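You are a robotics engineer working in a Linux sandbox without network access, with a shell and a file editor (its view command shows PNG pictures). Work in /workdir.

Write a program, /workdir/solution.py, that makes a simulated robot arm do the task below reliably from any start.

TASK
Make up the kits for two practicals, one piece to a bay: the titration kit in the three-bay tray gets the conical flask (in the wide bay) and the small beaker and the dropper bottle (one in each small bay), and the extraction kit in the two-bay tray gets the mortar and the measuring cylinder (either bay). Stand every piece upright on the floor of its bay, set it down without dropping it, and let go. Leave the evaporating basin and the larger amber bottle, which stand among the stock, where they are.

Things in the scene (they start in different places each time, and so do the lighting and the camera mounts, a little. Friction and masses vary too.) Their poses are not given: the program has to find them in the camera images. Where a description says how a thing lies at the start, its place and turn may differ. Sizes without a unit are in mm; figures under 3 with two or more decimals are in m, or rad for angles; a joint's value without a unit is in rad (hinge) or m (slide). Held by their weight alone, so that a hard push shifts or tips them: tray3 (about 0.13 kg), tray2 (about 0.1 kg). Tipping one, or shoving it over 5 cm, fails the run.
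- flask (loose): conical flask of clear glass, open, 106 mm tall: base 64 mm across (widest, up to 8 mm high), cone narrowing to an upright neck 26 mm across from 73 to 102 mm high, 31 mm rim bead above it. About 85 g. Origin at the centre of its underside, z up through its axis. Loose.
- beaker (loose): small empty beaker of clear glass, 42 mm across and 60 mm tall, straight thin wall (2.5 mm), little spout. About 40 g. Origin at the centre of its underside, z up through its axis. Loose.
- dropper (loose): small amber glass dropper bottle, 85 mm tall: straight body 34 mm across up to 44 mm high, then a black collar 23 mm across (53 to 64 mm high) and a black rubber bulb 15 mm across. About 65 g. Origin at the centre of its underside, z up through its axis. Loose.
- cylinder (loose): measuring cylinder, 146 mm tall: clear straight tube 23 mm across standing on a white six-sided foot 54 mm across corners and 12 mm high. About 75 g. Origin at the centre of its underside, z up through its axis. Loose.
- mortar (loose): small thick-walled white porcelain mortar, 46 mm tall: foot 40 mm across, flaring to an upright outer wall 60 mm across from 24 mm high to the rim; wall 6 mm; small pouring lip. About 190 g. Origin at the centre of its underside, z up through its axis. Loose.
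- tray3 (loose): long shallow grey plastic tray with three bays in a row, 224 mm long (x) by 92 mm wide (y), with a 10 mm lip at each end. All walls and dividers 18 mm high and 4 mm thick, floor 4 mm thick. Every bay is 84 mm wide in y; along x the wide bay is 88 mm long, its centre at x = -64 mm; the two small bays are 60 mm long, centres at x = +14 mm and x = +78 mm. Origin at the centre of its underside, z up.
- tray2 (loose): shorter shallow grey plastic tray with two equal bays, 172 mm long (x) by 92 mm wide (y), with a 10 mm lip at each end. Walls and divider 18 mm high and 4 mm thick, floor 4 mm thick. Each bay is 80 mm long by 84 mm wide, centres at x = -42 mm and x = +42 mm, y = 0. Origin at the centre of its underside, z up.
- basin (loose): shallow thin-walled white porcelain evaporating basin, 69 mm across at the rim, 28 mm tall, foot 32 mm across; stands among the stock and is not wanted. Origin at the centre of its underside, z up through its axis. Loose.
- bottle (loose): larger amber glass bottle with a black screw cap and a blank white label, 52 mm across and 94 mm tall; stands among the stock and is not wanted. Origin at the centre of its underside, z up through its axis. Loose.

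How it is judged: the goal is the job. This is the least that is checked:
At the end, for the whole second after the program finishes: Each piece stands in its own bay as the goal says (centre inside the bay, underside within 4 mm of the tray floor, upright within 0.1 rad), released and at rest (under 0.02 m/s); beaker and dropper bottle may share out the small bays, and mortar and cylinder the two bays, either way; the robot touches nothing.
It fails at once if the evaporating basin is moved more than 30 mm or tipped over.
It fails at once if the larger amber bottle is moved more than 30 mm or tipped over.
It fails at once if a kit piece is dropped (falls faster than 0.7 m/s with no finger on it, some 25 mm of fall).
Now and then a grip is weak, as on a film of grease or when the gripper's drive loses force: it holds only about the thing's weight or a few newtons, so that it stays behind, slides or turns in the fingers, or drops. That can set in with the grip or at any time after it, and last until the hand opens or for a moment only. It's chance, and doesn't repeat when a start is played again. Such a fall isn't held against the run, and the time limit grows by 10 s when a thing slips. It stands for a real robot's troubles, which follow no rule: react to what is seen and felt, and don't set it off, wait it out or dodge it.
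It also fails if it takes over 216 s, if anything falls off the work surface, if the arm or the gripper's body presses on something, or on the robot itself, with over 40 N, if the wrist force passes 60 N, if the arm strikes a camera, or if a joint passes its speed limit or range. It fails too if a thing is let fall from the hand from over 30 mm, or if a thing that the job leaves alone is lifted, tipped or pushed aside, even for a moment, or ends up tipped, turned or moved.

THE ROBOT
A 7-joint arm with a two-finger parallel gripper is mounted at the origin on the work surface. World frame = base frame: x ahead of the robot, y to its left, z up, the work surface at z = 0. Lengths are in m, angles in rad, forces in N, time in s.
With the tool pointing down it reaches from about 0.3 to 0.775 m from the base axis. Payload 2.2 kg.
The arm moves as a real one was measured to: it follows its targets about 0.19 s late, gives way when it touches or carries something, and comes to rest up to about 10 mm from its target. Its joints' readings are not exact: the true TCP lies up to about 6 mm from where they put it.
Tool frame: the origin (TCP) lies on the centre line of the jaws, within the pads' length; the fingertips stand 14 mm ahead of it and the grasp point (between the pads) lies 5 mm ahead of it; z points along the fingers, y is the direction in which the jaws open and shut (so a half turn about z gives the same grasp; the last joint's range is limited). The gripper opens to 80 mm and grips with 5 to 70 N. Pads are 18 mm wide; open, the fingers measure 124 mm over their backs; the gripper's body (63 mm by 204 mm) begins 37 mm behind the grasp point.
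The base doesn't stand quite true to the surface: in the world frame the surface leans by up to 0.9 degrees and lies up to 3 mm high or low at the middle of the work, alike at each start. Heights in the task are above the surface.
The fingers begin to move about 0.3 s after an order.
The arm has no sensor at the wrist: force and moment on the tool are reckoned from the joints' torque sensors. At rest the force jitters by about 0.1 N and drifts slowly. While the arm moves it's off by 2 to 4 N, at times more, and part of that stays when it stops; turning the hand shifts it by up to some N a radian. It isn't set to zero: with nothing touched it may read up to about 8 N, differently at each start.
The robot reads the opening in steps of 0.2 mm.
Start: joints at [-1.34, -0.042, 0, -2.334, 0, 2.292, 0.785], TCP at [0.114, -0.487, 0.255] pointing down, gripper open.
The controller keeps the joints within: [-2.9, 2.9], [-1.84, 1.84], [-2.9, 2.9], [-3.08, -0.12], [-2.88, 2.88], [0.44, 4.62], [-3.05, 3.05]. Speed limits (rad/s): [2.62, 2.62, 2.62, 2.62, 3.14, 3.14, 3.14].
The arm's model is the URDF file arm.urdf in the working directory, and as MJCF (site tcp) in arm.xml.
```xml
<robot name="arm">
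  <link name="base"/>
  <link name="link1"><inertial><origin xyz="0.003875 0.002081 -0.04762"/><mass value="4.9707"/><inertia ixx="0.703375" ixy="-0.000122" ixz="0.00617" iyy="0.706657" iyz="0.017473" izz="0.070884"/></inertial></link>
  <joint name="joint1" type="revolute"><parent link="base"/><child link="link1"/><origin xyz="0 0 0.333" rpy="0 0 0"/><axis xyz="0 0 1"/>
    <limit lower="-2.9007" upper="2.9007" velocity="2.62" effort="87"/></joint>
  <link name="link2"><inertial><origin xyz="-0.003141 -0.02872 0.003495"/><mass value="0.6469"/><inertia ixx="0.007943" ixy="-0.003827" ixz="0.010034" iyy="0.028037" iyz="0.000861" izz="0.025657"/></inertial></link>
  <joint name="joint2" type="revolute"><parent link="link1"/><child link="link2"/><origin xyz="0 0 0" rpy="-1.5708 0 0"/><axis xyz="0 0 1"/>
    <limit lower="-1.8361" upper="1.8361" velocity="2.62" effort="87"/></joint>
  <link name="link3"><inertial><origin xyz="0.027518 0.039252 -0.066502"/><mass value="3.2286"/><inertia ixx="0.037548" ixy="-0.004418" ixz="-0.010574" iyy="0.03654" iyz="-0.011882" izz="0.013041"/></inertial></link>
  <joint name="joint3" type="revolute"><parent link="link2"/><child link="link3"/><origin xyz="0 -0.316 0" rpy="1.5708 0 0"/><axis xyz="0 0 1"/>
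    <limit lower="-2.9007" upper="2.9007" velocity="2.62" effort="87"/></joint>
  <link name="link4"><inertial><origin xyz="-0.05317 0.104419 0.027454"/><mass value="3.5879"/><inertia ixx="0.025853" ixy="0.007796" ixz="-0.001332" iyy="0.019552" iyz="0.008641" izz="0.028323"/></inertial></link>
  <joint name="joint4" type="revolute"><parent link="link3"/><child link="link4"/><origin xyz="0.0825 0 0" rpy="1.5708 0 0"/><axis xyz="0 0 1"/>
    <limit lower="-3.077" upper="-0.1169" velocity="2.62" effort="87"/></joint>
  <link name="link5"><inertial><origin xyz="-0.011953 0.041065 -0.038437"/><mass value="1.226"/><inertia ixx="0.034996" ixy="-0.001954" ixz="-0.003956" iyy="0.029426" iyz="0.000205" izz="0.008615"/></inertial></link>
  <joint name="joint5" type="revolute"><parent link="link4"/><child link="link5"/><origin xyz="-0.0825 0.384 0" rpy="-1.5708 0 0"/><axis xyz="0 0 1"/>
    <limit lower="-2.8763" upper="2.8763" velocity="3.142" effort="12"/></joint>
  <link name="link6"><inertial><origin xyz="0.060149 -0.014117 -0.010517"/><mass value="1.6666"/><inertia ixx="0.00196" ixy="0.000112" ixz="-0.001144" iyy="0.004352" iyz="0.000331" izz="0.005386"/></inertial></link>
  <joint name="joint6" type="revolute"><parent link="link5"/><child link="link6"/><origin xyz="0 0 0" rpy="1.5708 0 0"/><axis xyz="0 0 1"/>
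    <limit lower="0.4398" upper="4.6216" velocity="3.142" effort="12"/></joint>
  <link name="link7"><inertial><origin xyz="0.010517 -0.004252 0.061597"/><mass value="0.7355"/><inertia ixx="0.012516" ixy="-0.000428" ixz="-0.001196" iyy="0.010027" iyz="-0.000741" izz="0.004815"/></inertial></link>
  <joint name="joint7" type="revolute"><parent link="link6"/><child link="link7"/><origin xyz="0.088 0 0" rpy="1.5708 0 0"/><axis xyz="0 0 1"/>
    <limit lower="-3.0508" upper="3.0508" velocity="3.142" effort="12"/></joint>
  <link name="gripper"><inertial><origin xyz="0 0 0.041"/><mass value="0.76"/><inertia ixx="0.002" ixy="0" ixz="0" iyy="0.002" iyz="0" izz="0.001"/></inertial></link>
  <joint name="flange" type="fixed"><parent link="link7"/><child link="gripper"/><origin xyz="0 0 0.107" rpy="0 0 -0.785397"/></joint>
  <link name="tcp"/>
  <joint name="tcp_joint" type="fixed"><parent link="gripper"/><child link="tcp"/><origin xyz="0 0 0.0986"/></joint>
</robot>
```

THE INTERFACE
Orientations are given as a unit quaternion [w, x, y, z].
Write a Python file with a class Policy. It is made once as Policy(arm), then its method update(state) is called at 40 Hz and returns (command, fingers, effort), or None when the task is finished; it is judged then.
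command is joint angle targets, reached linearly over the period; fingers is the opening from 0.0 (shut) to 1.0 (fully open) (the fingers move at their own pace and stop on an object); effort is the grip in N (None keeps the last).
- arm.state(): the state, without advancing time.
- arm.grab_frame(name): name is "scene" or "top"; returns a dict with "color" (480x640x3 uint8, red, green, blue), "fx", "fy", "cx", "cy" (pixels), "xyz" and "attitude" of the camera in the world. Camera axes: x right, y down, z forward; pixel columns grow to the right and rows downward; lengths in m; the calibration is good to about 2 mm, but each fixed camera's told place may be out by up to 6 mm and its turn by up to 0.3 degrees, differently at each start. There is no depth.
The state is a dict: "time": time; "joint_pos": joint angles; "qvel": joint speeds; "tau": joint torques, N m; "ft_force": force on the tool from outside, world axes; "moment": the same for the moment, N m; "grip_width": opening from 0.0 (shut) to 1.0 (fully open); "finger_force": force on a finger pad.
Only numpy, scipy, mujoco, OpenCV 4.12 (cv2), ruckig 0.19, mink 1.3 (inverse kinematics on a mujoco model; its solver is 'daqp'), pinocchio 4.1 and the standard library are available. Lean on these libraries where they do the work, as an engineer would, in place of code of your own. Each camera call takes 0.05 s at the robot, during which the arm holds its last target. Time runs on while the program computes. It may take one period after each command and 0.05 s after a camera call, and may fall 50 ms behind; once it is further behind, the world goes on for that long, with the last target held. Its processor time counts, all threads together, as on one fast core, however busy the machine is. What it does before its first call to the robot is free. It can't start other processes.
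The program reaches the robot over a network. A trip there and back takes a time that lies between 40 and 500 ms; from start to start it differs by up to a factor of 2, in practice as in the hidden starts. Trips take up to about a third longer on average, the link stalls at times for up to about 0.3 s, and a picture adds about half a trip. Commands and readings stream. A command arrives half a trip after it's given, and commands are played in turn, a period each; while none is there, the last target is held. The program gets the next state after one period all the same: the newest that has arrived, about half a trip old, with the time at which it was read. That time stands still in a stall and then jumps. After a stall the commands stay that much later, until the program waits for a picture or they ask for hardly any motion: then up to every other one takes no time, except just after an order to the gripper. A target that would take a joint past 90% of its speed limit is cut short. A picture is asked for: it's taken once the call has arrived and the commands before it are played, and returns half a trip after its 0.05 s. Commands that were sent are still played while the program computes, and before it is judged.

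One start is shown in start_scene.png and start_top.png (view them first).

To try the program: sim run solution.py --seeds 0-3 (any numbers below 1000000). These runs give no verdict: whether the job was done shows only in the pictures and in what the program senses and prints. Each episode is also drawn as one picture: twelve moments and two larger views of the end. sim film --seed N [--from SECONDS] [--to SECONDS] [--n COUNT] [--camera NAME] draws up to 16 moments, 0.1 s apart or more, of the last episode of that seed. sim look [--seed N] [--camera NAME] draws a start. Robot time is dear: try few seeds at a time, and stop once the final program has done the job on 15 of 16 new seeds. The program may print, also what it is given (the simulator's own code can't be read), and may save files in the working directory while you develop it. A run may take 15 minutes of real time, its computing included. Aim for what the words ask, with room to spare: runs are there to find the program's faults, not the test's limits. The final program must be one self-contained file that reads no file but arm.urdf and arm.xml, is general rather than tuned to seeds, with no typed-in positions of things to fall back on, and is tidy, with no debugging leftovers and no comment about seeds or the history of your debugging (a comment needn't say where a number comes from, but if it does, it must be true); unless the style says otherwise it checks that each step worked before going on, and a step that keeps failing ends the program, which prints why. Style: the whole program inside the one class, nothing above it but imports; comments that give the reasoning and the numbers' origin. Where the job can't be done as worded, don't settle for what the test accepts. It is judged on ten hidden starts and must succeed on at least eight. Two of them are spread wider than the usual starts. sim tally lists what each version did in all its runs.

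View /workdir/start_scene.png

View /workdir/start_top.png

```bash
cd /workdir; ls -la; cat arm.xml; sim --help; nproc; python -V
```

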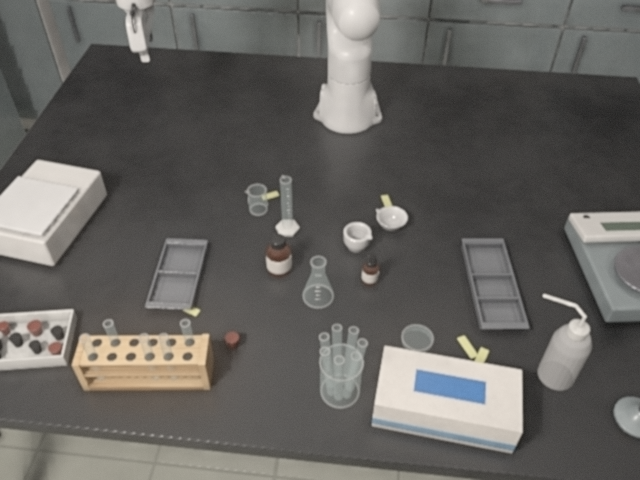

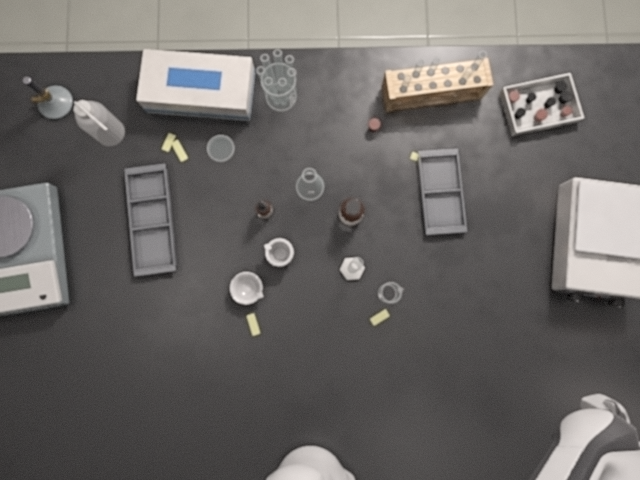

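```text
total 772
drwxr-xr-x  3 agent agent   4096 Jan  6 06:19 .
drwxr-xr-x 23 root  root    4096 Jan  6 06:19 ..
-rw-r--r--  1 agent agent   3568 Jan  1  1970 arm.urdf
-rw-r--r--  1 agent agent   2538 Jan  1  1970 arm.xml
drwxr-xr-x  2 agent agent   4096 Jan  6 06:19 pics
-rw-r--r--  1 agent agent 378816 Jan  1  1970 start_scene.png
-rw-r--r--  1 agent agent 387427 Jan  1  1970 start_top.png
<mujoco model="arm">
  <compiler angle="radian" eulerseq="XYZ"/>
  <worldbody>
    <body name="link1" pos="0 0 0.333" euler="0 0 0">
      <joint name="joint1" axis="0 0 1" range="-2.9007 2.9007" armature="0.175"/>
      <inertial pos="0.003875 0.002081 -0.04762" mass="4.9707" fullinertia="0.703375 0.706657 0.070884 -0.000122 0.00617 0.017473"/>
      <body name="link2" pos="0 0 0" euler="-1.5708 0 0">
        <joint name="joint2" axis="0 0 1" range="-1.8361 1.8361" armature="0.14"/>
        <inertial pos="-0.003141 -0.02872 0.003495" mass="0.6469" fullinertia="0.007943 0.028037 0.025657 -0.003827 0.010034 0.000861"/>
        <body name="link3" pos="0 -0.316 0" euler="1.5708 0 0">
          <joint name="joint3" axis="0 0 1" range="-2.9007 2.9007" armature="0.111"/>
          <inertial pos="0.027518 0.039252 -0.066502" mass="3.2286" fullinertia="0.037548 0.03654 0.013041 -0.004418 -0.010574 -0.011882"/>
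          <body name="link4" pos="0.0825 0 0" euler="1.5708 0 0">
            <joint name="joint4" axis="0 0 1" range="-3.077 -0.1169" armature="0.136"/>
            <inertial pos="-0.05317 0.104419 0.027454" mass="3.5879" fullinertia="0.025853 0.019552 0.028323 0.007796 -0.001332 0.008641"/>
            <body name="link5" pos="-0.0825 0.384 0" euler="-1.5708 0 0">
              <joint name="joint5" axis="0 0 1" range="-2.8763 2.8763" armature="0.0451"/>
              <inertial pos="-0.011953 0.041065 -0.038437" mass="1.226" fullinertia="0.034996 0.029426 0.008615 -0.001954 -0.003956 0.000205"/>
              <body name="link6" pos="0 0 0" euler="1.5708 0 0">
                <joint name="joint6" axis="0 0 1" range="0.4398 4.6216" armature="0.0313"/>
                <inertial pos="0.060149 -0.014117 -0.010517" mass="1.6666" fullinertia="0.00196 0.004352 0.005386 0.000112 -0.001144 0.000331"/>
                <body name="link7" pos="0.088 0 0" euler="1.5708 0 0">
                  <joint name="joint7" axis="0 0 1" range="-3.0508 3.0508" armature="0.0281"/>
                  <inertial pos="0.010517 -0.004252 0.061597" mass="0.7355" fullinertia="0.012516 0.010027 0.004815 -0.000428 -0.001196 -0.000741"/>
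                  <body name="gripper" pos="0 0 0.107" euler="0 0 -0.785397">
                    <inertial pos="0 0 0.041" mass="0.76" diaginertia="0.002 0.002 0.001"/>
                    <site name="tcp" pos="0 0 0.0986"/>
                  </body>
                </body>
              </body>
            </body>
          </body>
        </body>
      </body>
    </body>
  </worldbody>
</mujoco>usage: sim [-h] {run,look,film,tally} ...

positional arguments:
  {run,look,film,tally}

options:
  -h, --help            show this help message and exit
4
Python 3.13.15
```

```bash
cd /workdir; for c in run look film tally; do sim $c --help; done; ls pics; sim tally; time sim look --seed 1; ls pics
```

```text
usage: sim run [-h] [--seeds SEEDS] [--film] program

positional arguments:
  program

options:
  -h, --help     show this help message and exit
  --seeds SEEDS
  --film
usage: sim look [-h] [--seed SEED] [--camera CAMERA]

options:
  -h, --help       show this help message and exit
  --seed SEED
  --camera CAMERA
usage: sim film [-h] [--seed SEED] [--from START] [--to STOP] [--n N]
                [--camera CAMERA]

options:
  -h, --help       show this help message and exit
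  --seed SEED
  --from START
  --to STOP
  --n N
  --camera CAMERA
usage: sim tally [-h] [program]

positional arguments:
  program

options:
  -h, --help  show this help message and exit
no runs yet
picture: /workdir/pics/look_1.png
look_1.png

real	0m4.003s
user	0m0.036s
sys	0m0.000s
```

```bash
cd /workdir; cat > grab.py <<'E'
import numpy as np, pickle, time, glob, os
class Policy:
    def __init__(s, arm):
        s.arm=arm
        st=arm.state(); print(st)
        fr={n:[arm.grab_frame(n) for _ in range(4)] for n in ("top","scene")}
        print({k:v for k,v in fr['top'][0].items() if k!='color'})
        print({k:v for k,v in fr['scene'][0].items() if k!='color'})
        print(arm.state()['time'])
        os.makedirs('data',exist_ok=True)
        n=len(glob.glob('data/f*.pkl'))
        pickle.dump(fr,open('data/f%03d.pkl'%n,'wb'))
    def update(s,state): return None
E
time sim run grab.py --seeds 0-1; ls data pics
```

View /workdir/pics/look_1.png

```text
seed 0: ran (5.0 s)
  peaks (forces smoothed over 0.04 s; joint_speed as a share of its limit): {'wrist_N': 0.07, 'joint_speed': 0.0}
  printed:
    {'time': 0.0, 'joint_pos': array([-1.34011133e+00, -4.29282512e-02,  1.20291672e-03, -2.33357090e+00,
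           -6.28865213e-08,  2.29236962e+00,  7.85421311e-01]), 'qvel': array([-0.00081989, -0.00104974, -0.0007838 , -0.00035464,  0.00037586,
            0.0016008 ,  0.00018289]), 'tau': array([ -1.80069741, -29.24925477,  -1.79216184,  23.55230197,
             0.2711623 ,   3.27268894,   0.23447985]), 'ft_force': array([ 2.42517149,  2.83907086, -4.63920981]), 'moment': array([ 0.48903039, -0.19169807,  0.13713722]), 'finger_force': 0.0, 'grip_width': 0.9991552795031056}
    {'fx': 521.3341193765742, 'fy': 521.3341193765742, 'cx': 319.80774680348753, 'cy': 233.79732020189246, 'xyz': array([ 0.34731123, -0.01952874,  1.15843135]), 'attitude': array([ 0.05998127, -0.70196216,  0.70657814, -0.06632277])}
    {'fx': 635.6017157167338, 'fy': 635.6017157167338, 'cx': 317.58220917196365, 'cy': 245.16636489399733, 'xyz': array([1.47407985, 0.08745028, 1.02969014]), 'attitude': array([-0.24681174,  0.6212975 ,  0.69111073, -0.27466225])}
    3.575
seed 1: ran (5.49 s)
  peaks (forces smoothed over 0.04 s; joint_speed as a share of its limit): {'wrist_N': 0.07, 'joint_speed': 0.0}
  printed:
    {'time': 0.0, 'joint_pos': array([-1.34009762e+00, -4.29156849e-02,  1.18379426e-03, -2.33358455e+00,
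            3.81055623e-06,  2.29240589e+00,  7.85394208e-01]), 'qvel': array([-0.00070263, -0.00075195,  0.00074606,  0.00033905,  0.00047651,
            0.00099214,  0.00041262]), 'tau': array([  0.33421162, -27.16790147,   0.35484984,  19.90775109,
             0.56062503,   1.90732312,   0.11444599]), 'ft_force': array([-0.08061838, -4.00570771, -1.23133505]), 'moment': array([-0.00147541, -0.01319048,  0.02276099]), 'finger_force': 0.0, 'grip_width': 0.9991552795031056}
    {'fx': 521.3341193765742, 'fy': 521.3341193765742, 'cx': 319.80774680348753, 'cy': 233.79732020189246, 'xyz': array([ 0.32890388, -0.00913155,  1.18006422]), 'attitude': array([ 0.06396557, -0.69700552,  0.71100167, -0.06758952])}
    {'fx': 635.6017157167338, 'fy': 635.6017157167338, 'cx': 317.58220917196365, 'cy': 245.16636489399733, 'xyz': array([1.47730286, 0.06353711, 0.99303331]), 'attitude': array([-0.25528713,  0.62986559,  0.67962469, -0.27605814])}
    4.0333
2 run
data:
f000.pkl
f001.pkl

pics:
look_1.png

real	0m8.843s
user	0m0.033s
sys	0m0.013s
```

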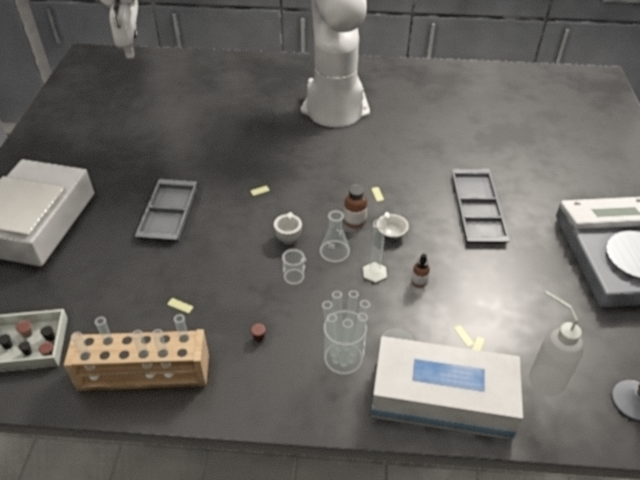

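```bash
cd /workdir; sed -i 's/range(4)/range(3)/; /print({/d; s/; print(st)//' grab.py; for i in $(seq 2 23); do sim run grab.py --seeds $i | grep -A1 printed | tail -1; done | xargs; cat > mont.py <<'E'
import pickle,cv2,numpy as np,sys
def mont(ids,cam,box,out,sc=1.5,cols=3):
    ims=[]
    for i in ids:
        f=pickle.load(open('data/f%03d.pkl'%i,'rb'))[cam]
        im=np.mean([x['color'] for x in f],0).astype(np.uint8)[box[1]:box[3],box[0]:box[2],::-1]
        im=cv2.resize(im,None,fx=sc,fy=sc,interpolation=cv2.INTER_CUBIC)
        cv2.putText(im,str(i),(5,20),0,.7,(0,255,255),2); ims.append(im)
    cv2.imwrite(out,np.vstack([np.hstack(ims[k:k+cols]) for k in range(0,len(ims),cols)]))
mont(range(12),'top',(60,60,560,380),'pics/m1.png',1.25)
mont(range(12,24),'top',(60,60,560,380),'pics/m2.png',1.25)
mont(range(12),'scene',(90,110,590,400),'pics/m3.png',1.25)
E
python mont.py
```

View /workdir/pics/m1.png

View /workdir/pics/m2.png

View /workdir/pics/m3.png

```text
2.9167 2.7333 3.0083 2.875 1.8833 2.8417 3.4833 2.7833 2.85 2.3917 3.225 3.0417 2.9917 3.1083 2.2167 2.0333 2.2583 2.95 3.225 2.35 2.5417 2.0083
```

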